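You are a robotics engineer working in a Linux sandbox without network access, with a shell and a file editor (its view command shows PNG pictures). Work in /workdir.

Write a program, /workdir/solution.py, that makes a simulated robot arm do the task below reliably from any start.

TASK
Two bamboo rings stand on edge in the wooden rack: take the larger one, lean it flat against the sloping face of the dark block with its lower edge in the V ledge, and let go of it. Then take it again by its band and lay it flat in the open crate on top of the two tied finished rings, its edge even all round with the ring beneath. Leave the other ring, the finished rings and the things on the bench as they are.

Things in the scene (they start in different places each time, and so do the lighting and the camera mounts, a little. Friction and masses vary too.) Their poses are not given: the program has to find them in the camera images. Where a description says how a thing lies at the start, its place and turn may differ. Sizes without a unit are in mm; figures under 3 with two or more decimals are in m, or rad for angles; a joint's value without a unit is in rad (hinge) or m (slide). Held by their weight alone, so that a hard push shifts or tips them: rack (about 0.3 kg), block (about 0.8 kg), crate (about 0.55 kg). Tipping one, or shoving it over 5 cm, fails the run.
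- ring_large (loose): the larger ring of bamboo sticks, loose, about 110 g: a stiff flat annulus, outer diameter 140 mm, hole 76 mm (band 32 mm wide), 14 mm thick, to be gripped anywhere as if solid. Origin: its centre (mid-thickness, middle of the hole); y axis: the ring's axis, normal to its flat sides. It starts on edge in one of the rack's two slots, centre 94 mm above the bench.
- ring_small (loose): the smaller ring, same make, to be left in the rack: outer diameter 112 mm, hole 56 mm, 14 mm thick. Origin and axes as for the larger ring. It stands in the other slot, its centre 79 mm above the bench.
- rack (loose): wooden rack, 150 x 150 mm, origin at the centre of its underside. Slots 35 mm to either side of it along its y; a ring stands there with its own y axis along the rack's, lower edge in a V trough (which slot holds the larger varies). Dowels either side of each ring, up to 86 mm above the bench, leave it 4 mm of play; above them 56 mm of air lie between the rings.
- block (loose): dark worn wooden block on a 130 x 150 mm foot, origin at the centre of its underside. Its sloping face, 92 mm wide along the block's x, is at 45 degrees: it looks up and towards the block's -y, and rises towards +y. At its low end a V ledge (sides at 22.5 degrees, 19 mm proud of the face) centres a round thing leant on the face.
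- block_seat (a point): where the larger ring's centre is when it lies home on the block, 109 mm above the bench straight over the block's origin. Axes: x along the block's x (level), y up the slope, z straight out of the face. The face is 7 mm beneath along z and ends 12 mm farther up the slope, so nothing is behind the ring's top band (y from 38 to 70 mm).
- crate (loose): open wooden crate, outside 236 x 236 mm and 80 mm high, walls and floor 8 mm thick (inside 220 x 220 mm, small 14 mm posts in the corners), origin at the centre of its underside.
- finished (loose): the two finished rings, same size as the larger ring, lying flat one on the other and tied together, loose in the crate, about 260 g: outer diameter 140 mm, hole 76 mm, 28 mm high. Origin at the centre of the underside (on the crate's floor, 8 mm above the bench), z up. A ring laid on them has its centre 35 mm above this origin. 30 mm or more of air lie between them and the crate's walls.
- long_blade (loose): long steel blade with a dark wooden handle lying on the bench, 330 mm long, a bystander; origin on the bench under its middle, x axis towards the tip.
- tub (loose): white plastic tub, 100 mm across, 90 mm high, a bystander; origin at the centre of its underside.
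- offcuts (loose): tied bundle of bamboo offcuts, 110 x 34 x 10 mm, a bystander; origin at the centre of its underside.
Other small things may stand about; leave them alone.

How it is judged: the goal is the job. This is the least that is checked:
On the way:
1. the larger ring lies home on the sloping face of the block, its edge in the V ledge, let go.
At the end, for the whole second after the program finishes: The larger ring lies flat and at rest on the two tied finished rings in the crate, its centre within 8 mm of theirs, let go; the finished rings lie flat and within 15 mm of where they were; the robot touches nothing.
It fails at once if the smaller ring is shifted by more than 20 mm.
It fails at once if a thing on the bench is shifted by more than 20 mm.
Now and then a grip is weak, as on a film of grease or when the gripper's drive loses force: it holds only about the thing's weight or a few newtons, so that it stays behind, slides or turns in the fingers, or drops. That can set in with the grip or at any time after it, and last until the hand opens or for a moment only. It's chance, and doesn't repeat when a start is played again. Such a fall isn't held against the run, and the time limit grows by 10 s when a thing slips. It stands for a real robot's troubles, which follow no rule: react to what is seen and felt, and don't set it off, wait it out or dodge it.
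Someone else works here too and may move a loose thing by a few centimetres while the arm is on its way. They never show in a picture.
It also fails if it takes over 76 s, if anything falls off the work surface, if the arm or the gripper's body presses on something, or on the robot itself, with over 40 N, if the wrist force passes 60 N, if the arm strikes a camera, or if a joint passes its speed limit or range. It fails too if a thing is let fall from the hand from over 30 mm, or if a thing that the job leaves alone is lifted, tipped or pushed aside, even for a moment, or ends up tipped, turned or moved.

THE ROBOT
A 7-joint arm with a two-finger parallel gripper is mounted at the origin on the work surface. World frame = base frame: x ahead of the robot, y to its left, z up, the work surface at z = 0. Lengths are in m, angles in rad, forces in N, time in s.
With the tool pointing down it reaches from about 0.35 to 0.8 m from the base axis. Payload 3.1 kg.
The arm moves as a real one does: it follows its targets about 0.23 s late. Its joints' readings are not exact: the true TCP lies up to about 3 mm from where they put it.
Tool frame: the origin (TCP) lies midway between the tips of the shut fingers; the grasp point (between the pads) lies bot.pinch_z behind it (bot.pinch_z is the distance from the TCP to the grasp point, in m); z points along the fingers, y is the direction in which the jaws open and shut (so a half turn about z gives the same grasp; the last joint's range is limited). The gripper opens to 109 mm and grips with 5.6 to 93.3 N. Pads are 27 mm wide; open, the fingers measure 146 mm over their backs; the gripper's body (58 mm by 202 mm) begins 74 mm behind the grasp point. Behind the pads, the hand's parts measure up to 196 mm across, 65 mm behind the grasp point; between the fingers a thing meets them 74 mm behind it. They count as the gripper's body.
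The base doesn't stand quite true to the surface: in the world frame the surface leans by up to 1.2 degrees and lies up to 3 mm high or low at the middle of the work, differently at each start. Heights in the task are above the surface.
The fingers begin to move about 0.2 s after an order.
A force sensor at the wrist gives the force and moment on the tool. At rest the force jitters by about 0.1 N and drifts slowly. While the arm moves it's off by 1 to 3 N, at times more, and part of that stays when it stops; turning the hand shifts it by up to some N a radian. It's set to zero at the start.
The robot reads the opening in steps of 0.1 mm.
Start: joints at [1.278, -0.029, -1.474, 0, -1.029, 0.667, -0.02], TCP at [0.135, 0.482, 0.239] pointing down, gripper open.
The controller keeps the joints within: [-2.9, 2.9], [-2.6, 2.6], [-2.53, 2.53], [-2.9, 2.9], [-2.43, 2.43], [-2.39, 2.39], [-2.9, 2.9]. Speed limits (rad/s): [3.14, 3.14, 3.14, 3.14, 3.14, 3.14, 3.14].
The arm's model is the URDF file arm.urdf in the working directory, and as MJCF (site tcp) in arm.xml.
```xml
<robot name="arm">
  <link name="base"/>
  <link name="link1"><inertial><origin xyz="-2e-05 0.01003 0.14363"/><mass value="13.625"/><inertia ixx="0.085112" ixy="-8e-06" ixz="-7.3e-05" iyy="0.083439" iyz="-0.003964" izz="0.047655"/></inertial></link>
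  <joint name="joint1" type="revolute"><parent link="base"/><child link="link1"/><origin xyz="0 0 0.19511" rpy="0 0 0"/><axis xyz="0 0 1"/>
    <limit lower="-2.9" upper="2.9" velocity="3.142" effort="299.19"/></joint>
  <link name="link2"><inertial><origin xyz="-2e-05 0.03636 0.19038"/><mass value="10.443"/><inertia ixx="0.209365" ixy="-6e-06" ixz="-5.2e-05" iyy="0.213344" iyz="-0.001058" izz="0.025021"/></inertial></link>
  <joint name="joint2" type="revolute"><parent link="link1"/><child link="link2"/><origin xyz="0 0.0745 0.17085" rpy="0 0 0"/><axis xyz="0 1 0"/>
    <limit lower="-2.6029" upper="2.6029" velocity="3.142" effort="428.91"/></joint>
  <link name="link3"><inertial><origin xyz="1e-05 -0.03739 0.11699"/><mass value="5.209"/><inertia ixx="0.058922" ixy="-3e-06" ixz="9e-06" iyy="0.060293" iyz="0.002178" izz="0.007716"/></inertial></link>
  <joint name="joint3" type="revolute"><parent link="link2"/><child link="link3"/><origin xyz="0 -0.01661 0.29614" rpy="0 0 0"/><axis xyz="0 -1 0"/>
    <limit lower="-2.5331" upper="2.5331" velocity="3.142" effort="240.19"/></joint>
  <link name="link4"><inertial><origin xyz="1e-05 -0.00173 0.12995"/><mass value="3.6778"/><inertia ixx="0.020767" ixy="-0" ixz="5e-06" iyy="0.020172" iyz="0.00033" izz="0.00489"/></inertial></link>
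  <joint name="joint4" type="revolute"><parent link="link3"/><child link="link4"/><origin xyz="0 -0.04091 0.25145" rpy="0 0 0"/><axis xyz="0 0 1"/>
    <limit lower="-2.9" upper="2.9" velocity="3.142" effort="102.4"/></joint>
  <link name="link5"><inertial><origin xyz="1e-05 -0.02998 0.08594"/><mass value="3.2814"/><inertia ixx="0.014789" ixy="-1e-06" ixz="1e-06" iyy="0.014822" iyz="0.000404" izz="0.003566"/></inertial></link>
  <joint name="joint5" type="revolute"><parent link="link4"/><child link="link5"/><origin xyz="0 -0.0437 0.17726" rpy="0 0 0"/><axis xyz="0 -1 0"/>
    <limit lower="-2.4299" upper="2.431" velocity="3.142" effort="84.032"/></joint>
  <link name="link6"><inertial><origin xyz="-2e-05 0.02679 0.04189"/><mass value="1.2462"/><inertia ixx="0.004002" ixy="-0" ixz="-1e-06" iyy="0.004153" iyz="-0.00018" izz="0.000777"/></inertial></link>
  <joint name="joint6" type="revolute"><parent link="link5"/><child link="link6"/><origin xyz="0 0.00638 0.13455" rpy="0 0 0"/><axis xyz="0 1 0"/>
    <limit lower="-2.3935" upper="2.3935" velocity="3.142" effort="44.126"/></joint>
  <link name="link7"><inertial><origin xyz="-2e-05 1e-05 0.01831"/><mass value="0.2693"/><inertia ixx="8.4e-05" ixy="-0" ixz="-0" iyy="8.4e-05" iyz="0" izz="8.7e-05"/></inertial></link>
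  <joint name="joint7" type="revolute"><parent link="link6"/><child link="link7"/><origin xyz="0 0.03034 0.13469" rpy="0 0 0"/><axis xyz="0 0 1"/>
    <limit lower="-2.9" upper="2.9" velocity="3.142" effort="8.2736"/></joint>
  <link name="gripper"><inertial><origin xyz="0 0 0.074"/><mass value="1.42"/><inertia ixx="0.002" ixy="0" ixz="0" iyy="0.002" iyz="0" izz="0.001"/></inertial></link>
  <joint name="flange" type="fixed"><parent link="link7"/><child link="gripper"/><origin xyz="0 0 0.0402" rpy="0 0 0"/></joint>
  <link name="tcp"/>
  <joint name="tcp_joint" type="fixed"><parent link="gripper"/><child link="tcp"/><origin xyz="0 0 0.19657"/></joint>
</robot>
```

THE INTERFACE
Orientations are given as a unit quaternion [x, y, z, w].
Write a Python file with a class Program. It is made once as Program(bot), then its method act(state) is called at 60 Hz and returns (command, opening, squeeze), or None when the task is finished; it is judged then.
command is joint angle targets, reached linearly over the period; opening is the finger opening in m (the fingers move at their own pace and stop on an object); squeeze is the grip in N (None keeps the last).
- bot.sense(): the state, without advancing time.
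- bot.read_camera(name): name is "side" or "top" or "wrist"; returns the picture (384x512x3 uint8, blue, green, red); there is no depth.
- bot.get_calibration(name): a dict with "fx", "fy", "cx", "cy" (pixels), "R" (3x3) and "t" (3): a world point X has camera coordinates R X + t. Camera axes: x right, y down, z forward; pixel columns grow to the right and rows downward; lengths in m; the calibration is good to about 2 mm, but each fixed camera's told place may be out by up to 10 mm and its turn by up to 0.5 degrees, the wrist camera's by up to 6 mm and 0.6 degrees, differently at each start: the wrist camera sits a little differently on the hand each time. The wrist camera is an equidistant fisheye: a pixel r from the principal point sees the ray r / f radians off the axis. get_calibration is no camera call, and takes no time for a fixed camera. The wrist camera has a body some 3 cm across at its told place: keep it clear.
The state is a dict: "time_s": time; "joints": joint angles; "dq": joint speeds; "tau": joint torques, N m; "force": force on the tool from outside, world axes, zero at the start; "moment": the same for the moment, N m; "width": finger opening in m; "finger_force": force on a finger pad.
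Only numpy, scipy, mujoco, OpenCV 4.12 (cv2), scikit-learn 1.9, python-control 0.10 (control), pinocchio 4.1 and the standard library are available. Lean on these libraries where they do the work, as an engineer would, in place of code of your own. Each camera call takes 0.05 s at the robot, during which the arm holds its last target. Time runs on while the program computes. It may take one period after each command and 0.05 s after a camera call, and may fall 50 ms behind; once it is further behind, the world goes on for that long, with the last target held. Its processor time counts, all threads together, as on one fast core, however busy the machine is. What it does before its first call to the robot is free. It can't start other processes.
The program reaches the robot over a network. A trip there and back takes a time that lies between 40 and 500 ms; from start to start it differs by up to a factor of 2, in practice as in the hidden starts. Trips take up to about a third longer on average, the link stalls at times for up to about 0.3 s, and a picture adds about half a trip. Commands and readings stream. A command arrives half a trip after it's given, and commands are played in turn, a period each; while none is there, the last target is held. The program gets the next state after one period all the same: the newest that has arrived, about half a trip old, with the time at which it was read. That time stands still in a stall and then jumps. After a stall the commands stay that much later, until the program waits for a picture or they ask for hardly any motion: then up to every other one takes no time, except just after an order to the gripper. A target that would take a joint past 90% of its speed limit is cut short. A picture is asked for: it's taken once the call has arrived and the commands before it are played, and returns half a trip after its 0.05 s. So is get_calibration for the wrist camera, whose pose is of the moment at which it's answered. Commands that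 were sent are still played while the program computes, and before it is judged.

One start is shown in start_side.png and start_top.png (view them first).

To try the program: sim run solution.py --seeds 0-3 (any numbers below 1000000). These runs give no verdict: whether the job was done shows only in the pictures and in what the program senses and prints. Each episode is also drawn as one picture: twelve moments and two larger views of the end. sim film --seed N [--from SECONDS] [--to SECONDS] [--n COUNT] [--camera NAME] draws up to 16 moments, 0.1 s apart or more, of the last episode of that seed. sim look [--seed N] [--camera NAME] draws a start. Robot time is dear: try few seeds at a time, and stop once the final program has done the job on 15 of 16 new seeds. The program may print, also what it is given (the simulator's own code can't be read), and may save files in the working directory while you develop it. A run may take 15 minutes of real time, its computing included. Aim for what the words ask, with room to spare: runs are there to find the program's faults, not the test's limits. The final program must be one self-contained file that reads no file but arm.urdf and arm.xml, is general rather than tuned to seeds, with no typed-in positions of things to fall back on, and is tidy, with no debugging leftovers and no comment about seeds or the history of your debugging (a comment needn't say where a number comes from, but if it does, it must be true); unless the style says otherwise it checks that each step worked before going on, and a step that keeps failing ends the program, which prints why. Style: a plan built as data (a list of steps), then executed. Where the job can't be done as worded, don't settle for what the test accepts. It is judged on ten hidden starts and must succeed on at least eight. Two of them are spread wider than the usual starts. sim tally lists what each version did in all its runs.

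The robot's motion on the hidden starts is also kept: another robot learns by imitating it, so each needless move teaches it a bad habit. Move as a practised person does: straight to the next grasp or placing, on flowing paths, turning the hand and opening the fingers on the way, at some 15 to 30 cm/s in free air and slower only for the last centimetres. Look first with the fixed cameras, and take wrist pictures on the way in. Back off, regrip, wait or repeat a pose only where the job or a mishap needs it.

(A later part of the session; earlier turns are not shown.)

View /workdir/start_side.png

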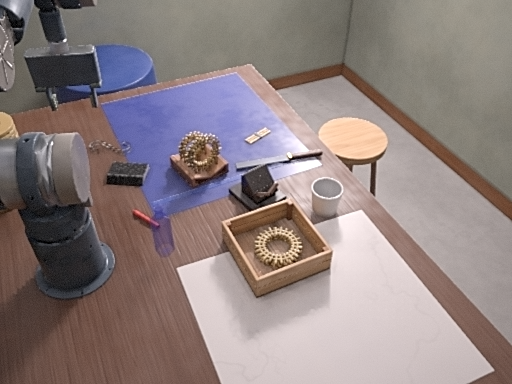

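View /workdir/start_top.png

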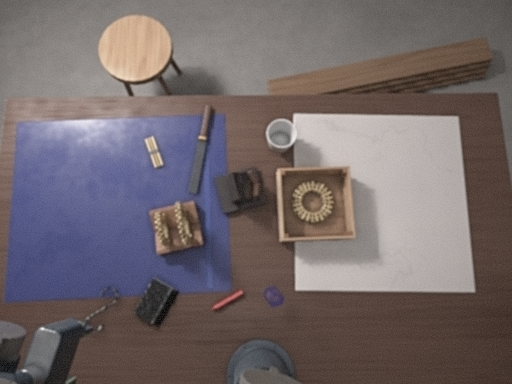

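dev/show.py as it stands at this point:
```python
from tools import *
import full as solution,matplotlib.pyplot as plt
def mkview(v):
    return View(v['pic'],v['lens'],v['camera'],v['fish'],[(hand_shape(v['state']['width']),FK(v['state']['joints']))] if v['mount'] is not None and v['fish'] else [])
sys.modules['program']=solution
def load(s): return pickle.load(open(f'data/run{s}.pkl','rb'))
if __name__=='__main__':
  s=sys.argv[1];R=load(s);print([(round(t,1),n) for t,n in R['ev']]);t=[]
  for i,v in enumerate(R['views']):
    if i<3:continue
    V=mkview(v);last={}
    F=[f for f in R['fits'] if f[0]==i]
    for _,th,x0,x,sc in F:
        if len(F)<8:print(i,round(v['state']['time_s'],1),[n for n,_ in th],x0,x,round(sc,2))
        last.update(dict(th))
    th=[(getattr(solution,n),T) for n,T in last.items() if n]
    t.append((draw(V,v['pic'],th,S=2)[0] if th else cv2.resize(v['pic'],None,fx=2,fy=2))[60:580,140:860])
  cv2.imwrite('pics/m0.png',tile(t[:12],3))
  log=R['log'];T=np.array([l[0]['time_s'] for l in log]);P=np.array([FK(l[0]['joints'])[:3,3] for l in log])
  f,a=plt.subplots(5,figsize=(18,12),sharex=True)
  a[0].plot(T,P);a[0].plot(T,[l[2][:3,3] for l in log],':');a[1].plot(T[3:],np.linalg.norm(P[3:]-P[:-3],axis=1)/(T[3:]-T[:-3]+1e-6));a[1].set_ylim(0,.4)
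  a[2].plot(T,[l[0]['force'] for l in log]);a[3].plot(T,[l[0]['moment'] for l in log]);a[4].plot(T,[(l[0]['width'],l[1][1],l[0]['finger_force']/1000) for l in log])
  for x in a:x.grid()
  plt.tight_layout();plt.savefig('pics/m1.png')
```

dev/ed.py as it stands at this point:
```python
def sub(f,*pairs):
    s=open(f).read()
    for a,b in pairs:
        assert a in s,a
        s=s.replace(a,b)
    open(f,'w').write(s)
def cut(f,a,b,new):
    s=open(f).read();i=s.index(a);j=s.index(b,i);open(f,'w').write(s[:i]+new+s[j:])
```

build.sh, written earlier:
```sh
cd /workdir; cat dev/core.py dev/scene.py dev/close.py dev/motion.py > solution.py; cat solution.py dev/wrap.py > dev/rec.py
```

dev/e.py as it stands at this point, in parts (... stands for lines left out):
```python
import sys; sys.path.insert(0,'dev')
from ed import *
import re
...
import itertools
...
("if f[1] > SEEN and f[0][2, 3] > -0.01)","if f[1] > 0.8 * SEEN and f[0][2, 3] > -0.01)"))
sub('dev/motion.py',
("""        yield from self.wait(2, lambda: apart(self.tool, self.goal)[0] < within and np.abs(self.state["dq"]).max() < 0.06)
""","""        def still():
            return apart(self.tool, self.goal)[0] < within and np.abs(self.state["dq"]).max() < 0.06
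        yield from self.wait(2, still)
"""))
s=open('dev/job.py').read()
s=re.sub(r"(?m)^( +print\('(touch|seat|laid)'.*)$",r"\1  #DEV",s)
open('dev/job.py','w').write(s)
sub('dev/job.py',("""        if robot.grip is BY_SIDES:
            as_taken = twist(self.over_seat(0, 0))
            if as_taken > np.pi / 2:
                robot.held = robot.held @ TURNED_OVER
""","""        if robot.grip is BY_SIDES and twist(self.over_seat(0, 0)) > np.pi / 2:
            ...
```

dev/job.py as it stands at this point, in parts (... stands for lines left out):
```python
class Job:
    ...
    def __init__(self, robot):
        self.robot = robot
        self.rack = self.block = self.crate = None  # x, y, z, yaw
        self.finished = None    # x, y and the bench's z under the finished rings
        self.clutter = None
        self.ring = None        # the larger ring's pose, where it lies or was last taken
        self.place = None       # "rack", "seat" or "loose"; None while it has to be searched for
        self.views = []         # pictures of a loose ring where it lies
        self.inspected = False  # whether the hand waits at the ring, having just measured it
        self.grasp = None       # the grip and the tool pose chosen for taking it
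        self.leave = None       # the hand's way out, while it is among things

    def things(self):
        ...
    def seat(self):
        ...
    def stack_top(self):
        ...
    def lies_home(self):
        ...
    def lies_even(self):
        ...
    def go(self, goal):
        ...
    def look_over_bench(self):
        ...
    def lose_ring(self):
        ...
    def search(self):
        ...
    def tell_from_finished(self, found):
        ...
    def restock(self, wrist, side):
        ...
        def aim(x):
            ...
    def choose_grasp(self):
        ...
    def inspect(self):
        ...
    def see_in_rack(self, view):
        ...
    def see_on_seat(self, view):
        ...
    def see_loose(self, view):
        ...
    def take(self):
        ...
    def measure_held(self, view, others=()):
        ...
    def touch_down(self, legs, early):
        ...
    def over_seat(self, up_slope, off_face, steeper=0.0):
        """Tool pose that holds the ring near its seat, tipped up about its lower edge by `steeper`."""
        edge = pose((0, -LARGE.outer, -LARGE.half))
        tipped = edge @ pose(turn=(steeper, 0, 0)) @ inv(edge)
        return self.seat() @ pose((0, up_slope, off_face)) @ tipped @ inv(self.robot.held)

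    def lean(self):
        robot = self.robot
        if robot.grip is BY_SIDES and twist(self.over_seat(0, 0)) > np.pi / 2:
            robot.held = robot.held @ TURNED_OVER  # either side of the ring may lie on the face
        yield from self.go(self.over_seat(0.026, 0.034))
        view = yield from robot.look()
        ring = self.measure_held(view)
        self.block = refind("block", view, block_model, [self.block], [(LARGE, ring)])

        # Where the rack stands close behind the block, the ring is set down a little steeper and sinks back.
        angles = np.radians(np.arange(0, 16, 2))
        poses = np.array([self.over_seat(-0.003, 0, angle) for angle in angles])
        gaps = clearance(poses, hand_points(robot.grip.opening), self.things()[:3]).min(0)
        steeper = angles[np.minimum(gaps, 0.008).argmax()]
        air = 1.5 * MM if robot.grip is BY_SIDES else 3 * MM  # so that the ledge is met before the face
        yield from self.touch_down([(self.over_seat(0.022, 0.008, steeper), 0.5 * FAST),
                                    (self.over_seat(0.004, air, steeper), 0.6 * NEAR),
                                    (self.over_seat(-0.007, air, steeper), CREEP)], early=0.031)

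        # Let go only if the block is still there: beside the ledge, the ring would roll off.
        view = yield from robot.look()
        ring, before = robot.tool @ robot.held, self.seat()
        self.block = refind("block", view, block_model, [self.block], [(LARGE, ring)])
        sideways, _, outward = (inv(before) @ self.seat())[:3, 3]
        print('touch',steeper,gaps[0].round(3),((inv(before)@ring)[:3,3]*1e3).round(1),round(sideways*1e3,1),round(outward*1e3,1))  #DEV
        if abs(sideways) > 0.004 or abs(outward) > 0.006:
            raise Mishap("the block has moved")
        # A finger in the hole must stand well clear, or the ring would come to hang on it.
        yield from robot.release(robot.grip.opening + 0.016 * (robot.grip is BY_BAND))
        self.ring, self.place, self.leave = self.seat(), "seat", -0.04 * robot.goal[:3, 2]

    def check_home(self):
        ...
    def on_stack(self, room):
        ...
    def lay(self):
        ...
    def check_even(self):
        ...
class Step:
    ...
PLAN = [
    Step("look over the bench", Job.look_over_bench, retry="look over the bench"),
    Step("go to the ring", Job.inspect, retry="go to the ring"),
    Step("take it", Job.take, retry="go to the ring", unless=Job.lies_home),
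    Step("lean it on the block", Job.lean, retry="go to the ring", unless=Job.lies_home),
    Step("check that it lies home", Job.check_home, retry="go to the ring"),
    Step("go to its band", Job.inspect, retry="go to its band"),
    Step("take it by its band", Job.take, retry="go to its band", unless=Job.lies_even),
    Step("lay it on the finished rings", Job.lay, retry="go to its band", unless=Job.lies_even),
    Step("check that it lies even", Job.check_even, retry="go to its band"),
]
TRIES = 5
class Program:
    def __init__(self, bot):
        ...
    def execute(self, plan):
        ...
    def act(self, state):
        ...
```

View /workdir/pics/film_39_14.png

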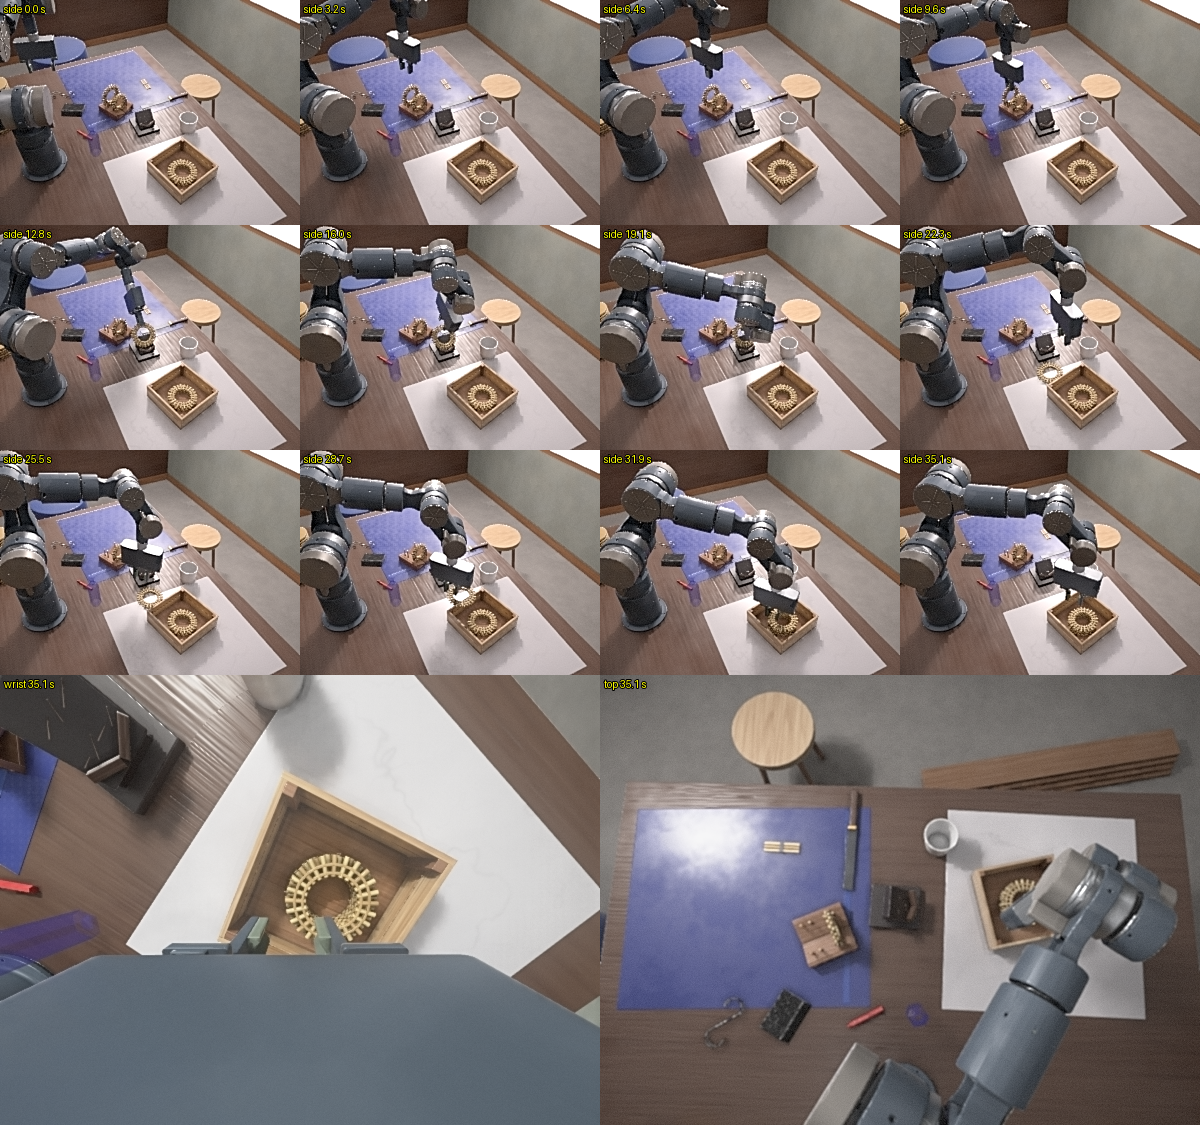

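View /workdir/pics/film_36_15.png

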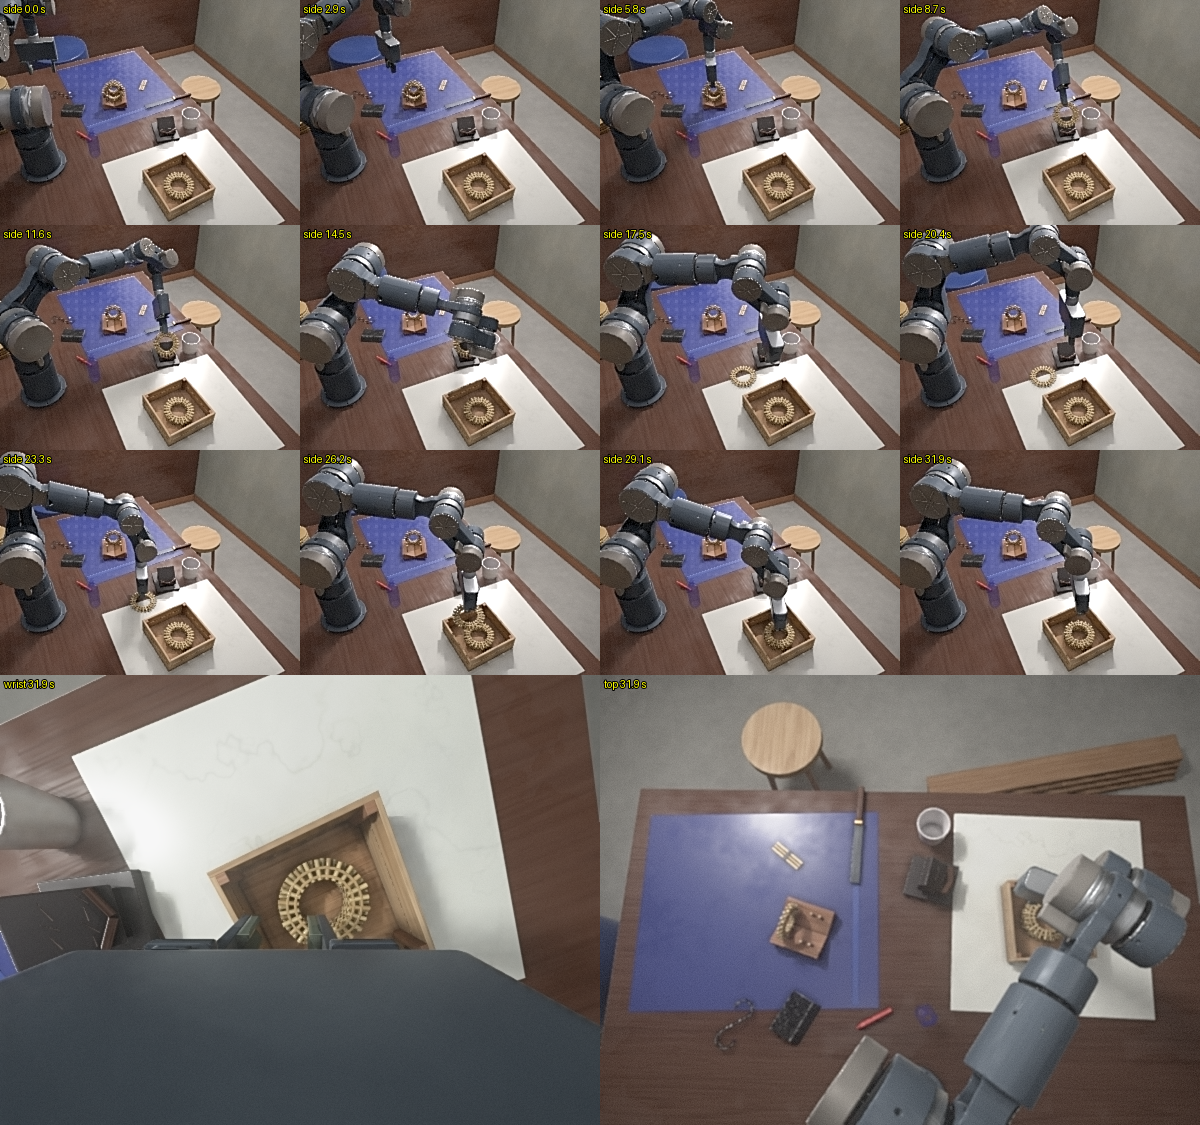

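```bash
cd /workdir && python dev/show.py 2 | tail -22; for s in 2 10 11 14 15; do sim film --seed $s --n 2 --camera top; done
```

View /workdir/pics/film_40_2.png

```text
[(0.0, 'look over the bench'), (0.4, 'go to the ring'), (3.9, 'take it'), (5.9, 'lean it on the block'), (10.3, 'check that it lies home'), (12.7, 'go to its band'), (12.7, 'take it by its band'), (14.3, 'lay it on the finished rings'), (18.8, 'check that it lies even')]
3 3.9 ['RACK', 'LARGE', 'SMALL'] [0.5909 0.2918 0.0001 3.1052] [0.5827 0.2901 0.0086 3.112 ] 0.43
3 3.9 ['RACK', 'LARGE', 'SMALL'] [0.5909 0.2918 0.0001 6.2468] [0.5826 0.2921 0.0079 6.2567] 0.37
3 3.9 ['LARGE', 'LARGE_HOOPS'] [0. 0. 0. 0. 0.] [-0.0005 -0.     -0.0025  0.0164  0.0054] 0.31
4 8.5 ['LARGE', 'LARGE_HOOPS'] [0. 0. 0. 0. 0.] [-0.0019  0.      0.0002 -0.0023 -0.    ] 0.43
4 8.5 ['BLOCK'] [ 0.5173  0.1029 -0.     -0.0449] [ 0.5242  0.0874  0.0031 -0.0455] 0.44
5 9.9 ['BLOCK'] [ 0.5242  0.0874  0.0031 -0.0455] [ 0.5235  0.0862 -0.0028 -0.0423] 0.43
6 12.7 ['BLOCK', 'LARGE', 'LARGE_HOOPS'] [ 0.5235  0.0862 -0.0028 -0.0423] [ 0.521   0.0829  0.0038 -0.0331] 0.48
6 12.7 ['LARGE', 'LARGE_HOOPS'] [0. 0. 0. 0. 0.] [-0.0002  0.     -0.0005 -0.0015 -0.0007] 0.48
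6 12.7 ['BLOCK'] [ 0.521   0.0829  0.0038 -0.0331] [ 0.5215  0.0819  0.0038 -0.0313] 0.45
7 16.4 ['LARGE', 'LARGE_HOOPS'] [0. 0. 0. 0. 0.] [-0.0004  0.0016 -0.0005 -0.003  -0.0368] 0.57
7 16.4 ['FINISHED', 'FINISHED_HOOPS'] [ 0.5723 -0.1876  0.    ] [ 0.5681 -0.1869 -0.0005] 0.56
7 16.4 ['CRATE'] [ 0.5798 -0.1819 -0.     -1.4466] [ 0.5731 -0.1839 -0.0005 -1.4736] 0.45
8 20.3 ['LARGE', 'LARGE_HOOPS'] [0. 0. 0. 0. 0.] [ 0.0005 -0.0008  0.0013  0.0104 -0.007 ] 0.6
8 20.3 ['FINISHED', 'FINISHED_HOOPS'] [ 0.5921 -0.1869 -0.0005] [ 0.5711 -0.1848 -0.0004] 0.3
8 20.3 ['FINISHED', 'FINISHED_HOOPS'] [ 0.5801 -0.1662 -0.0005] [ 0.5676 -0.1795 -0.0006] 0.26
8 20.3 ['FINISHED', 'FINISHED_HOOPS'] [ 0.5561 -0.1662 -0.0005] [ 0.5676 -0.1795 -0.0006] 0.26
8 20.3 ['FINISHED', 'FINISHED_HOOPS'] [ 0.5441 -0.1869 -0.0005] [ 0.5592 -0.1851 -0.0006] 0.12
8 20.3 ['FINISHED', 'FINISHED_HOOPS'] [ 0.5561 -0.2077 -0.0005] [ 0.5649 -0.1941 -0.0004] 0.15
8 20.3 ['FINISHED', 'FINISHED_HOOPS'] [ 0.5801 -0.2077 -0.0005] [ 0.569  -0.1938 -0.0004] 0.19
picture: /workdir/pics/part_0_2.png
picture: /workdir/pics/part_1_10.png
picture: /workdir/pics/part_2_11.png
picture: /workdir/pics/part_3_14.png
picture: /workdir/pics/part_4_15.png
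```

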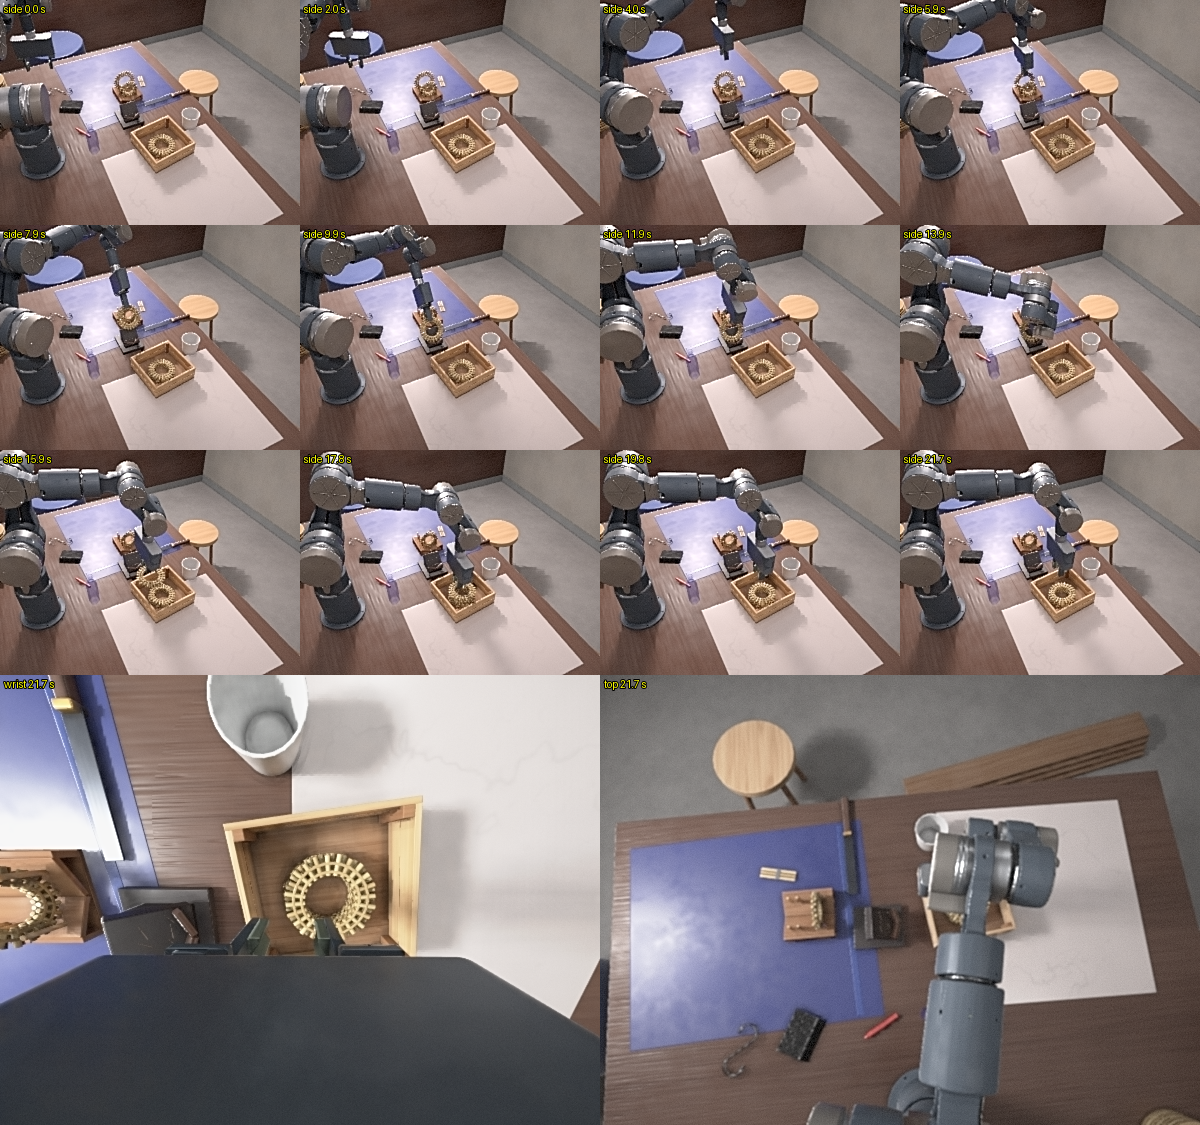

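```bash
cd /workdir && python - <<'E'
import cv2,numpy as np
ims=[cv2.imread(f'pics/part_{i}_{s}.png') for i,s in enumerate((2,10,11,14,15))]
print([i.shape for i in ims])
out=[]
for im in ims:
    h,w=im.shape[:2]; a,b=im[:,:w//2],im[:,w//2:2*(w//2)]
    out.append(cv2.resize(np.clip(128+2*(a.astype(int)-b),0,255).astype(np.uint8),(600,450)))
out.append(0*out[0])
cv2.imwrite('pics/d.png',np.vstack([np.hstack(out[:3]),np.hstack(out[3:])]))
E
```

View /workdir/pics/d.png

```text
[(450, 1200, 3), (450, 1200, 3), (450, 1200, 3), (450, 1200, 3), (450, 1200, 3)]
```

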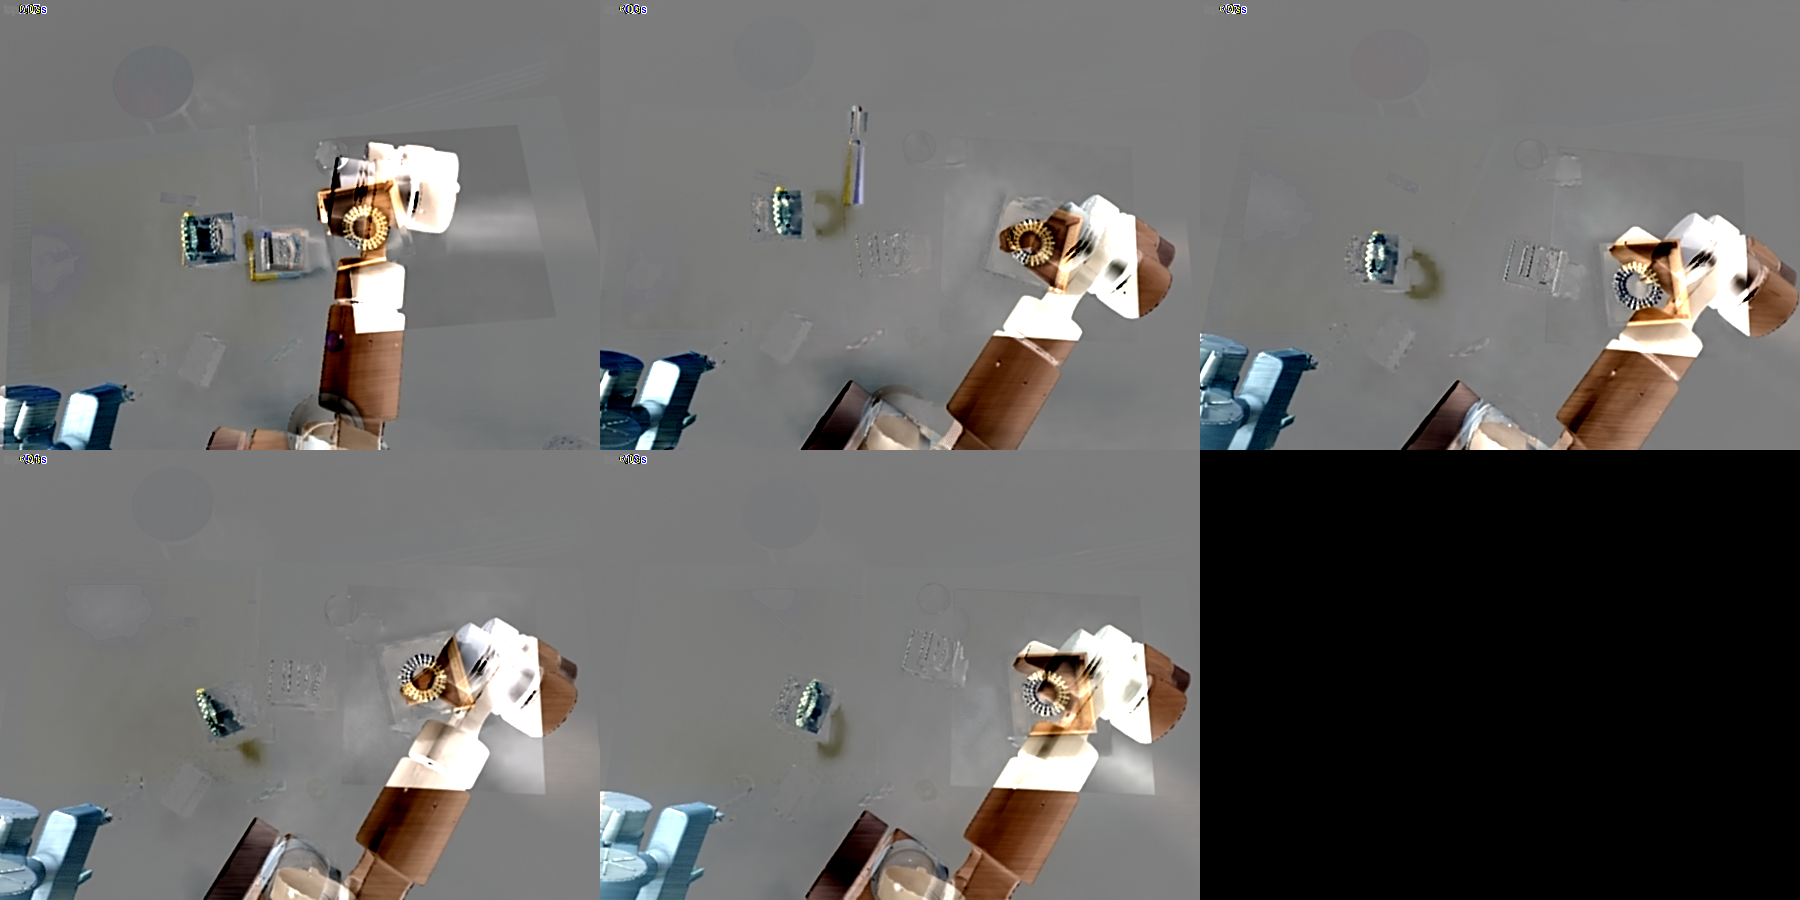

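```bash
cd /workdir && sim film --seed 10 --from 6.6 --to 16 --n 16 --camera side; sim film --seed 10 --from 6.8 --to 8.4 --n 8 --camera side
```

```text
picture: /workdir/pics/part_5_10.png
picture: /workdir/pics/part_6_10.png
```

View /workdir/pics/part_5_10.png

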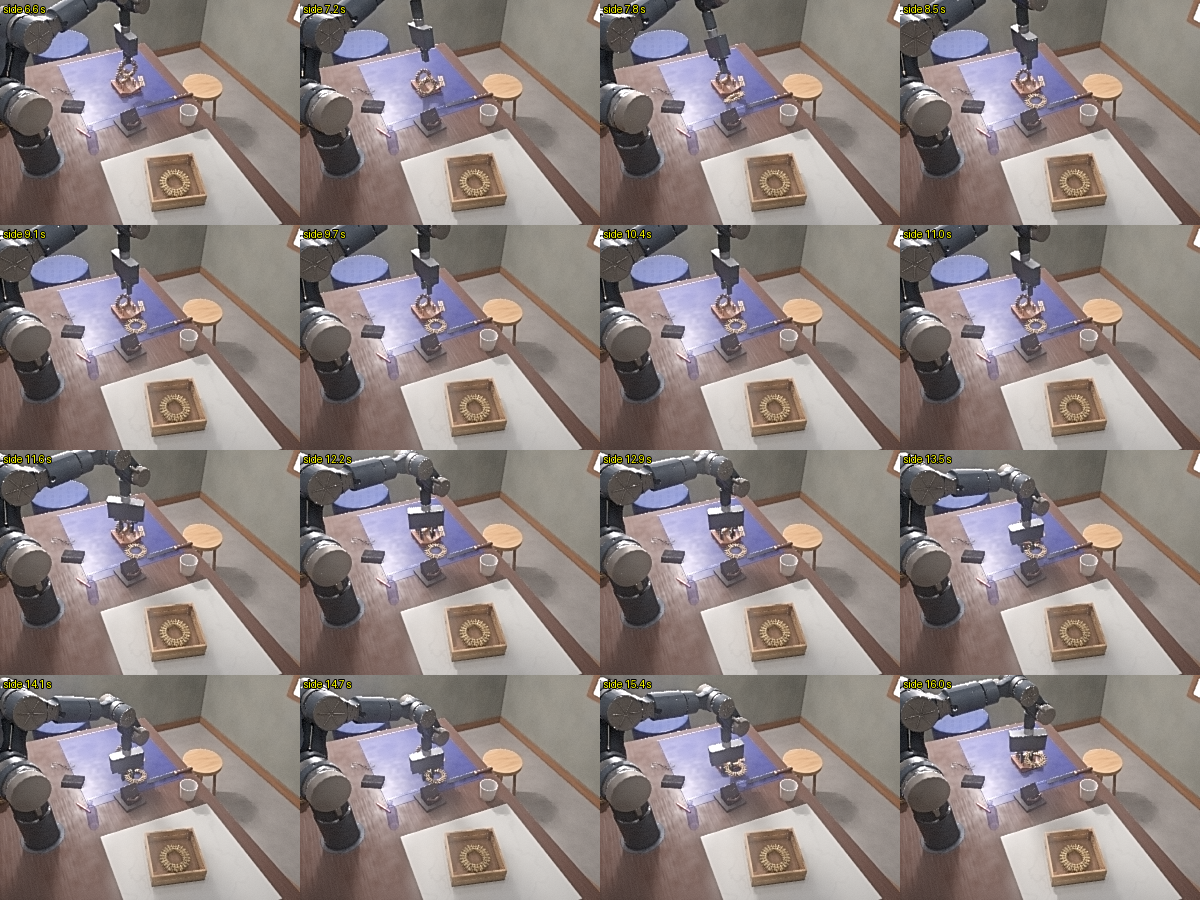

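```bash
cd /workdir && cat dev/t1.py; cat dev/t3.py; cd /workdir; PYTHONPATH=dev python dev/t1.py 2>&1 | tail -20
```

```text
from tools import *
t=[];h,E=pickle.load(open('data/hand.pkl','rb'))
for s in range(16):
    d=pickle.load(open(f'data/s{s}.pkl','rb'));t0=time.time()
    top,side=[View(d[n],d[n+'_cal'],cam(d[n+'_cal'])) for n in('top','side')]
    r,b,c,f=survey(top,side);t1=time.time()
    told=inv(FK(d['s0']['joints']))@cam(d['wrist_cal']);M=find_mount(d['wrist'],d['wrist_cal'],told,d['s0']['width'])
    print(s,r,b,round(t1-t0,2))
    t.append(draw(top,d['top'],rack_model(r)+block_model(b)+crate_model(c)+finished_model(f),S=2)[0][280:560,220:800])
cv2.imwrite('pics/m0.png',tile(t,3))
from show import *
class B:
    def sense(s): return dict(joints=q,width=.014,time_s=0)
for f in range(1,16):
    R=load(f);v=R['views'][4];J0=v['job'];q=R['views'][3]['state']['joints']
    rb=Robot(B());J=Job(rb);vars(J).update(J0);J.ring=standing(J.rack)@LARGE_SLOT;J.place='rack';g,T=J.choose_grasp();rb.goal=T;rb.grip=g;rb.held=g.ring
    if twist(J.over_seat(0,0))>np.pi/2: rb.held=rb.held@TURNED_OVER
    def mv(legs):
        P=path(rb.goal,legs);print(f,'far' if np.cos(J.rack[3])<0 else 'near',P[:,2,3].max().round(3),len(P),round(time.time()-t0,3),clearance(P[25:],np.r_[hand_points(.014),apply(rb.held,RIM_POINTS)],J.things()).min(1));yield
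    rb.move=mv;J.leave=.1*UP;t0=time.time();list(J.go(J.over_seat(.026,.034)))
Traceback (most recent call last):
  File "/workdir/dev/t1.py", line 1, in <module>
    from tools import *
  File "/workdir/dev/tools.py", line 3, in <module>
    from full import *
  File "/workdir/dev/full.py", line 12, in <module>
    import cv2
ModuleNotFoundError: No module named 'cv2'
```

```bash
cd /workdir; python dev/t1.py 2>&1 | tail -20
cat > dev/t4.py <<'E'
from show import *
rng=np.random.default_rng(0)
q=np.array([1.278,-0.029,-1.474,0,-1.029,0.667,-0.02])
class B:
    def sense(s): return dict(joints=q,width=.1,time_s=0)
bad=0
for n in range(120):
    rb=Robot(B());J=Job(rb)
    J.rack=np.r_[rng.uniform(.38,.68),rng.uniform(.2,.42),0,rng.uniform(-.9,.9)+np.pi*rng.integers(2)]
    J.block=np.r_[rng.uniform(.40,.70),rng.uniform(-.12,min(.14,J.rack[1]-.2)),0,rng.uniform(-.8,.8)]
    J.crate=np.r_[rng.uniform(.42,.66),rng.uniform(-.45,J.block[1]-.25),0,rng.uniform(-3,3)];J.finished=J.crate[:3]
    J.ring=standing(J.rack)@LARGE_SLOT;J.place='rack';Q=[];err=[0]
    def mv(legs):
        for T in path(rb.goal,legs):
            rb.command(T);Q.append(rb.joints);err[0]=max(err[0],apart(rb.arm.tool(rb.joints),T)[0])
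        yield
    rb.move=mv;rb.opening=.044;rb.state['width']=.014
    g,T=J.choose_grasp();list(J.go(T@pose((0,0,-.125))));list(mv([(T,.2)]));rb.grip=g;rb.held=g.ring;J.leave=.1*UP
    if twist(J.over_seat(0,0))>np.pi/2: rb.held=rb.held@TURNED_OVER
    list(J.go(J.over_seat(.026,.034)));list(mv([(J.over_seat(0,0),.1)]));rb.grip=None;J.ring=J.seat();J.place='seat';J.leave=-.04*rb.goal[:3,2]
    g,T=J.choose_grasp();list(J.go(T@pose((0,0,-.075))));list(mv([(T,.2)]));rb.grip=g;rb.held=g.ring;J.leave=.035*UP
    G=J.on_stack(.014);list(J.go(shifted(G,.05*G[:3,0]+.12*UP)));list(mv([(G,.1)]))
    Q=np.array(Q);m=np.minimum(Q-rb.arm.low,rb.arm.high-Q).min(0);v=np.abs(np.diff(Q,axis=0)).max()*60
    if err[0]>.002 or m.min()<.05 or v>2.2: bad+=1;print(n,J.rack.round(2),J.block.round(2),J.crate.round(2),round(err[0],4),m.round(2),round(v,2))
print(bad)
E
python dev/t4.py
```

```text
0 [ 0.5018  0.3212  0.     -0.3864] [ 0.5645 -0.0126 -0.      0.0985] 0.58
1 [0.5928 0.3722 0.0001 3.2004] [ 0.6002  0.0291 -0.0001 -0.1323] 0.56
2 [0.5909 0.2918 0.0001 3.1052] [ 0.5173  0.1029 -0.     -0.0449] 0.58
3 [0.4097 0.373  0.0001 3.4864] [ 0.5831  0.1129 -0.0002  0.1025] 0.56
4 [ 0.4826  0.3592 -0.      0.0754] [ 0.6013  0.0153 -0.0001  0.1815] 0.5
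5 [0.5905 0.3155 0.0001 3.1899] [ 0.429  -0.0095 -0.0002  0.1882] 0.54
6 [0.4694 0.3953 0.0001 2.8979] [ 0.4557 -0.0509 -0.0001  0.1268] 0.57
7 [0.4405 0.2756 0.     0.1311] [ 0.5531 -0.0732 -0.0002 -0.0023] 0.49
8 [0.3951 0.4427 0.     0.6101] [ 0.4973  0.0227 -0.0001  0.1245] 0.53
9 [0.4707 0.2415 0.0001 0.0359] [ 0.505   0.0375 -0.0002  0.2077] 0.48
10 [0.5936 0.3805 0.     0.1024] [ 0.4882  0.0674 -0.0001  0.149 ] 0.56
11 [ 0.4606  0.4074 -0.      0.0136] [ 0.4789 -0.0707 -0.0002 -0.1845] 0.57
12 [ 0.4065  0.3649 -0.     -0.131 ] [ 0.4757 -0.0569 -0.0001 -0.0369] 0.56
13 [0.5942 0.3281 0.0001 3.1599] [ 0.5471 -0.0753 -0.0003  0.1403] 0.52
14 [0.4643 0.2356 0.0001 3.5532] [ 0.5528  0.0276 -0.0001 -0.032 ] 0.55
15 [ 0.4934  0.3266  0.     -0.3117] [ 0.6455 -0.0649 -0.0001 -0.2481] 0.54
16 [0.4  0.34 0.   2.73] [ 0.68 -0.09  0.    0.58] [ 0.43 -0.41  0.   -0.42] 0.0574 [1.59 1.07 0.54 2.02 1.37 0.1  1.45] 2.36
18 [ 0.68  0.27  0.   -0.57] [0.64 0.01 0.   0.73] [ 0.64 -0.3   0.    2.16] 0.0 [1.59 1.17 0.67 2.02 1.36 0.31 1.65] 2.36
20 [0.44 0.32 0.   0.04] [ 0.69  0.01  0.   -0.79] [ 0.61 -0.24  0.    0.54] 0.1181 [1.59 1.07 0.56 1.93 1.33 0.06 1.98] 2.36
23 [ 0.61  0.4   0.   -0.67] [ 0.42 -0.1   0.    0.59] [ 0.57 -0.4   0.   -2.02] 0.0 [1.59 1.95 0.12 2.1  1.13 1.19 1.61] 2.24
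32 [0.55 0.38 0.   0.06] [ 0.7  -0.03  0.   -0.53] [ 0.51 -0.32  0.   -0.36] 0.0334 [1.59 1.05 0.66 1.98 1.37 0.2  2.23] 2.36
41 [0.63 0.37 0.   0.34] [ 0.67  0.09  0.   -0.51] [ 0.6  -0.42  0.   -0.44] 0.0809 [1.59 0.   0.82 2.11 1.37 0.   2.13] 2.36
42 [0.5  0.24 0.   3.93] [ 0.4  -0.07  0.    0.79] [ 0.48 -0.34  0.   -1.96] 0.0078 [1.59 1.74 0.   2.1  0.93 1.25 1.38] 2.36
43 [0.56 0.41 0.   0.39] [0.69 0.03 0.   0.77] [ 0.62 -0.27  0.    2.33] 0.0389 [1.59 1.01 0.81 2.01 1.37 0.11 1.63] 2.36
49 [0.44 0.23 0.   3.15] [ 0.64 -0.09  0.   -0.68] [ 0.55 -0.43  0.   -2.6 ] 0.0008 [1.59 1.15 0.89 2.05 1.32 0.45 2.16] 2.36
53 [0.38 0.31 0.   2.57] [0.69 0.08 0.   0.74] [ 0.56 -0.3   0.    2.  ] 0.0386 [1.59 1.09 0.71 2.04 1.35 0.13 1.57] 2.36
72 [0.42 0.22 0.   0.43] [ 0.67 -0.05  0.   -0.55] [ 0.47 -0.38  0.    2.11] 0.004 [1.59 1.1  0.81 2.07 1.09 0.36 2.24] 2.36
78 [ 0.55  0.34  0.   -0.54] [ 0.7   0.09  0.   -0.6 ] [ 0.62 -0.37  0.   -1.52] 0.1343 [1.59 1.05 0.65 1.91 1.36 0.05 1.81] 2.36
85 [0.55 0.34 0.   2.57] [ 0.54  0.14  0.   -0.77] [ 0.51 -0.34  0.   -0.57] 0.0002 [1.59 1.27 0.27 2.02 1.37 0.49 1.73] 2.36
87 [0.42 0.4  0.   2.97] [ 0.65  0.11  0.   -0.44] [ 0.43 -0.39  0.    1.64] 0.0148 [1.59 1.05 0.52 1.94 1.37 0.16 1.91] 2.36
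93 [0.55 0.31 0.   3.17] [ 0.67 -0.03  0.    0.55] [ 0.54 -0.44  0.   -0.31] 0.0 [1.59 1.15 0.87 2.04 1.37 0.3  1.58] 2.34
107 [0.41 0.41 0.   0.3 ] [ 0.62  0.03  0.   -0.69] [ 0.62 -0.36  0.   -0.65] 0.0054 [1.59 1.11 0.77 2.02 1.23 0.3  2.01] 2.36
112 [0.66 0.4  0.   0.54] [ 0.66 -0.    0.   -0.6 ] [ 0.62 -0.29  0.   -2.19] 0.013 [1.59 1.05 0.63 1.95 1.37 0.16 2.11] 2.36
114 [ 0.64  0.3   0.   -0.29] [ 0.65 -0.02  0.    0.72] [ 0.49 -0.31  0.   -1.29] 0.0072 [1.59 1.11 0.49 2.01 1.36 0.07 1.51] 2.36
18
```

```bash
cd /workdir; sed -i 's/rng.uniform(.40,.70),rng.uniform(-.12,min(.14,J.rack\[1\]-.2)),0,rng.uniform(-.8,.8)/rng.uniform(.37,.71),rng.uniform(-.13,min(.16,J.rack[1]-.2)),0,rng.uniform(-.4,.4)/; s/range(120)/range(300)/;s/rng.uniform(.38,.68),rng.uniform(.2,.42)/rng.uniform(.34,.66),rng.uniform(.2,.48)/' dev/t4.py; python dev/t4.py
```

```text
20 [0.4  0.35 0.   0.04] [ 0.7   0.03  0.   -0.39] [ 0.61 -0.23  0.    0.54] 0.0266 [1.59 1.05 0.83 2.   1.34 0.22 2.26] 2.36
41 [0.61 0.41 0.   0.34] [ 0.68  0.11  0.   -0.26] [ 0.6  -0.42  0.   -0.44] 0.0065 [1.59 0.02 1.02 2.02 1.37 0.   2.31] 2.36
78 [ 0.52  0.38  0.   -0.54] [ 0.71  0.11  0.   -0.3 ] [ 0.62 -0.37  0.   -1.52] 0.0384 [1.59 1.06 0.96 2.   1.37 0.21 1.74] 2.36
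160 [0.52 0.31 0.   2.41] [ 0.7  0.1  0.  -0.4] [ 0.44 -0.24  0.   -1.69] 0.0558 [1.59 1.06 0.31 1.97 1.37 0.16 1.6 ] 2.36
209 [ 0.43  0.35  0.   -0.68] [ 0.62  0.13  0.   -0.36] [ 0.61 -0.38  0.   -0.98] 0.0 [1.59 1.22 0.86 2.04 1.34 0.55 1.55] 2.24
229 [0.64 0.31 0.   0.14] [ 0.69 -0.12  0.    0.38] [ 0.53 -0.38  0.   -1.99] 0.0193 [1.59 1.1  0.75 2.05 1.37 0.16 1.82] 2.36
6
```

```bash
cd /workdir; cat > dev/e.py <<'E'
import sys; sys.path.insert(0,'dev')
from ed import *
sub('dev/job.py',
("        self.leave = None       # the hand's","        self.spin = 0.0         # how far round from the ring's top the fingers are when it is leant on the block\n        self.leave = None       # the hand's"),
("@ tipped @ inv(self.robot.held)","@ tipped @ pose(turn=(0, 0, self.spin)) @ inv(self.robot.held)"),
("""        return self.seat() @ pose((0, up_slope, off_face)) @ tipped @ pose(turn=(0, 0, self.spin)) @ inv(self.robot.held)
""","""        return self.seat() @ pose((0, up_slope, off_face)) @ tipped @ inv(self.robot.held @ pose(turn=(0, 0, self.spin)))
""") if 0 else ("edge = pose((0, -LARGE.outer, -LARGE.half))","edge = pose((0, -LARGE.outer, -LARGE.half))"),
("tipped = edge @ pose(turn=(steeper, 0, 0)) @ inv(edge)\n","tipped = edge @ pose(turn=(steeper, 0, 0)) @ inv(edge) @ pose(turn=(0, 0, self.spin))\n"),
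("@ tipped @ pose(turn=(0, 0, self.spin)) @ inv(self.robot.held)","@ tipped @ inv(self.robot.held)"),
("""        yield from self.go(self.over_seat(0.026, 0.034))
""","""        # At a far block, the hand comes in from the near side of the ring's top to keep some reach in hand.
        for self.spin in (0.0, 0.2, 0.4):
            if robot.arm.reaches(robot.joints, shifted(self.over_seat(0.026, 0.034), 0.02 * unit(self.block[:3]))):
                break
        yield from self.go(self.over_seat(0.026, 0.034))
"""))
sub('dev/t4.py',("    list(J.go(J.over_seat(.026,.034)))","""    for J.spin in (0,.2,.4):
        if rb.arm.reaches(rb.joints,shifted(J.over_seat(.026,.034),.02*unit(J.block[:3]))):break
    if J.spin: print('spin',n,J.spin,J.block.round(2))
    list(J.go(J.over_seat(.026,.034)))"""))
E
python dev/e.py; sh dev/build.sh; python dev/t4.py
```

```text
spin 20 0.2 [ 0.7   0.03  0.   -0.39]
spin 41 0.2 [ 0.68  0.11  0.   -0.26]
spin 78 0.2 [ 0.71  0.11  0.   -0.3 ]
spin 160 0.2 [ 0.7  0.1  0.  -0.4]
209 [ 0.43  0.35  0.   -0.68] [ 0.62  0.13  0.   -0.36] [ 0.61 -0.38  0.   -0.98] 0.0 [1.59 1.22 0.86 2.04 1.34 0.55 1.55] 2.24
229 [0.64 0.31 0.   0.14] [ 0.69 -0.12  0.    0.38] [ 0.53 -0.38  0.   -1.99] 0.0193 [1.59 1.1  0.75 2.05 1.37 0.16 1.82] 2.36
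2
```

```bash
cd /workdir; cat > dev/e.py <<'E'
import sys; sys.path.insert(0,'dev')
from ed import *
sub('dev/job.py',("""        for self.spin in (0.0, 0.2, 0.4):
""","""        for spin in (0.0, 0.2, 0.4):
            self.spin = spin
"""),("to keep some reach in hand","to keep some reach to spare"))
E
python dev/e.py; sh dev/build.sh; awk 'length>120{print FILENAME": "FNR}' solution.py
python - <<'E'
import ast,re,collections
s=open('solution.py').read();t=ast.parse(s)
names=set()
for n in ast.walk(t):
    if isinstance(n,(ast.FunctionDef,ast.ClassDef)):names.add(n.name)
    if isinstance(n,ast.Name) and isinstance(n.ctx,ast.Store):names.add(n.id)
    if isinstance(n,ast.Attribute) and isinstance(n.ctx,ast.Store):names.add(n.attr)
    if isinstance(n,ast.alias):names.add(n.name)
print([n for n in names if len(re.findall(r'\b'+n+r'\b',s))<2])
E
sim run solution.py --seeds 100-103
```

```text
['numpy', 'Program', 'act']
seed 100: ran (22.67 s, 0.91 s of it while the program computed)
  peaks (forces smoothed over 0.04 s; joint_speed as a share of its limit): {'wrist_N': 15.76, 'joint_speed': 0.42}
  printed:
    Done: the ring lies flat, 0.6 mm from the centre of the finished rings.
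seed 101: ran (21.96 s, 0.92 s of it while the program computed)
  peaks (forces smoothed over 0.04 s; joint_speed as a share of its limit): {'wrist_N': 5.8, 'joint_speed': 0.49}
  printed:
    Done: the ring lies flat, 1.2 mm from the centre of the finished rings.
seed 102: ran (30.57 s, 1.81 s of it while the program computed)
  peaks (forces smoothed over 0.04 s; joint_speed as a share of its limit): {'wrist_N': 2.31, 'joint_speed': 0.43}
  printed:
    3.8 s, go to the ring: the ring is not where it was expected.
    11.4 s, take it: the fingers shut to 0 mm, which is not the ring.
    15.8 s, take it: the fingers shut to 0 mm, which is not the ring.
    20.2 s, take it: the fingers shut to 0 mm, which is not the ring.
    24.7 s, take it: the fingers shut to 0 mm, which is not the ring.
    29.1 s, take it: the fingers shut to 0 mm, which is not the ring.
    Giving up: 'take it' has failed 5 times.
seed 103: ran (23.83 s, 0.96 s of it while the program computed)
  peaks (forces smoothed over 0.04 s; joint_speed as a share of its limit): {'wrist_N': 13.51, 'joint_speed': 0.46}; upsets: ['block was moved 18 mm at 8.3 s']
  printed:
    Done: the ring lies flat, 0.8 mm from the centre of the finished rings.
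seed 100 drawn, picture: /workdir/pics/film_44_100.png
seed 101 drawn, picture: /workdir/pics/film_44_101.png
seed 102 drawn, picture: /workdir/pics/film_44_102.png
seed 103 drawn, picture: /workdir/pics/film_44_103.png
4 run
```

View /workdir/pics/film_44_102.png

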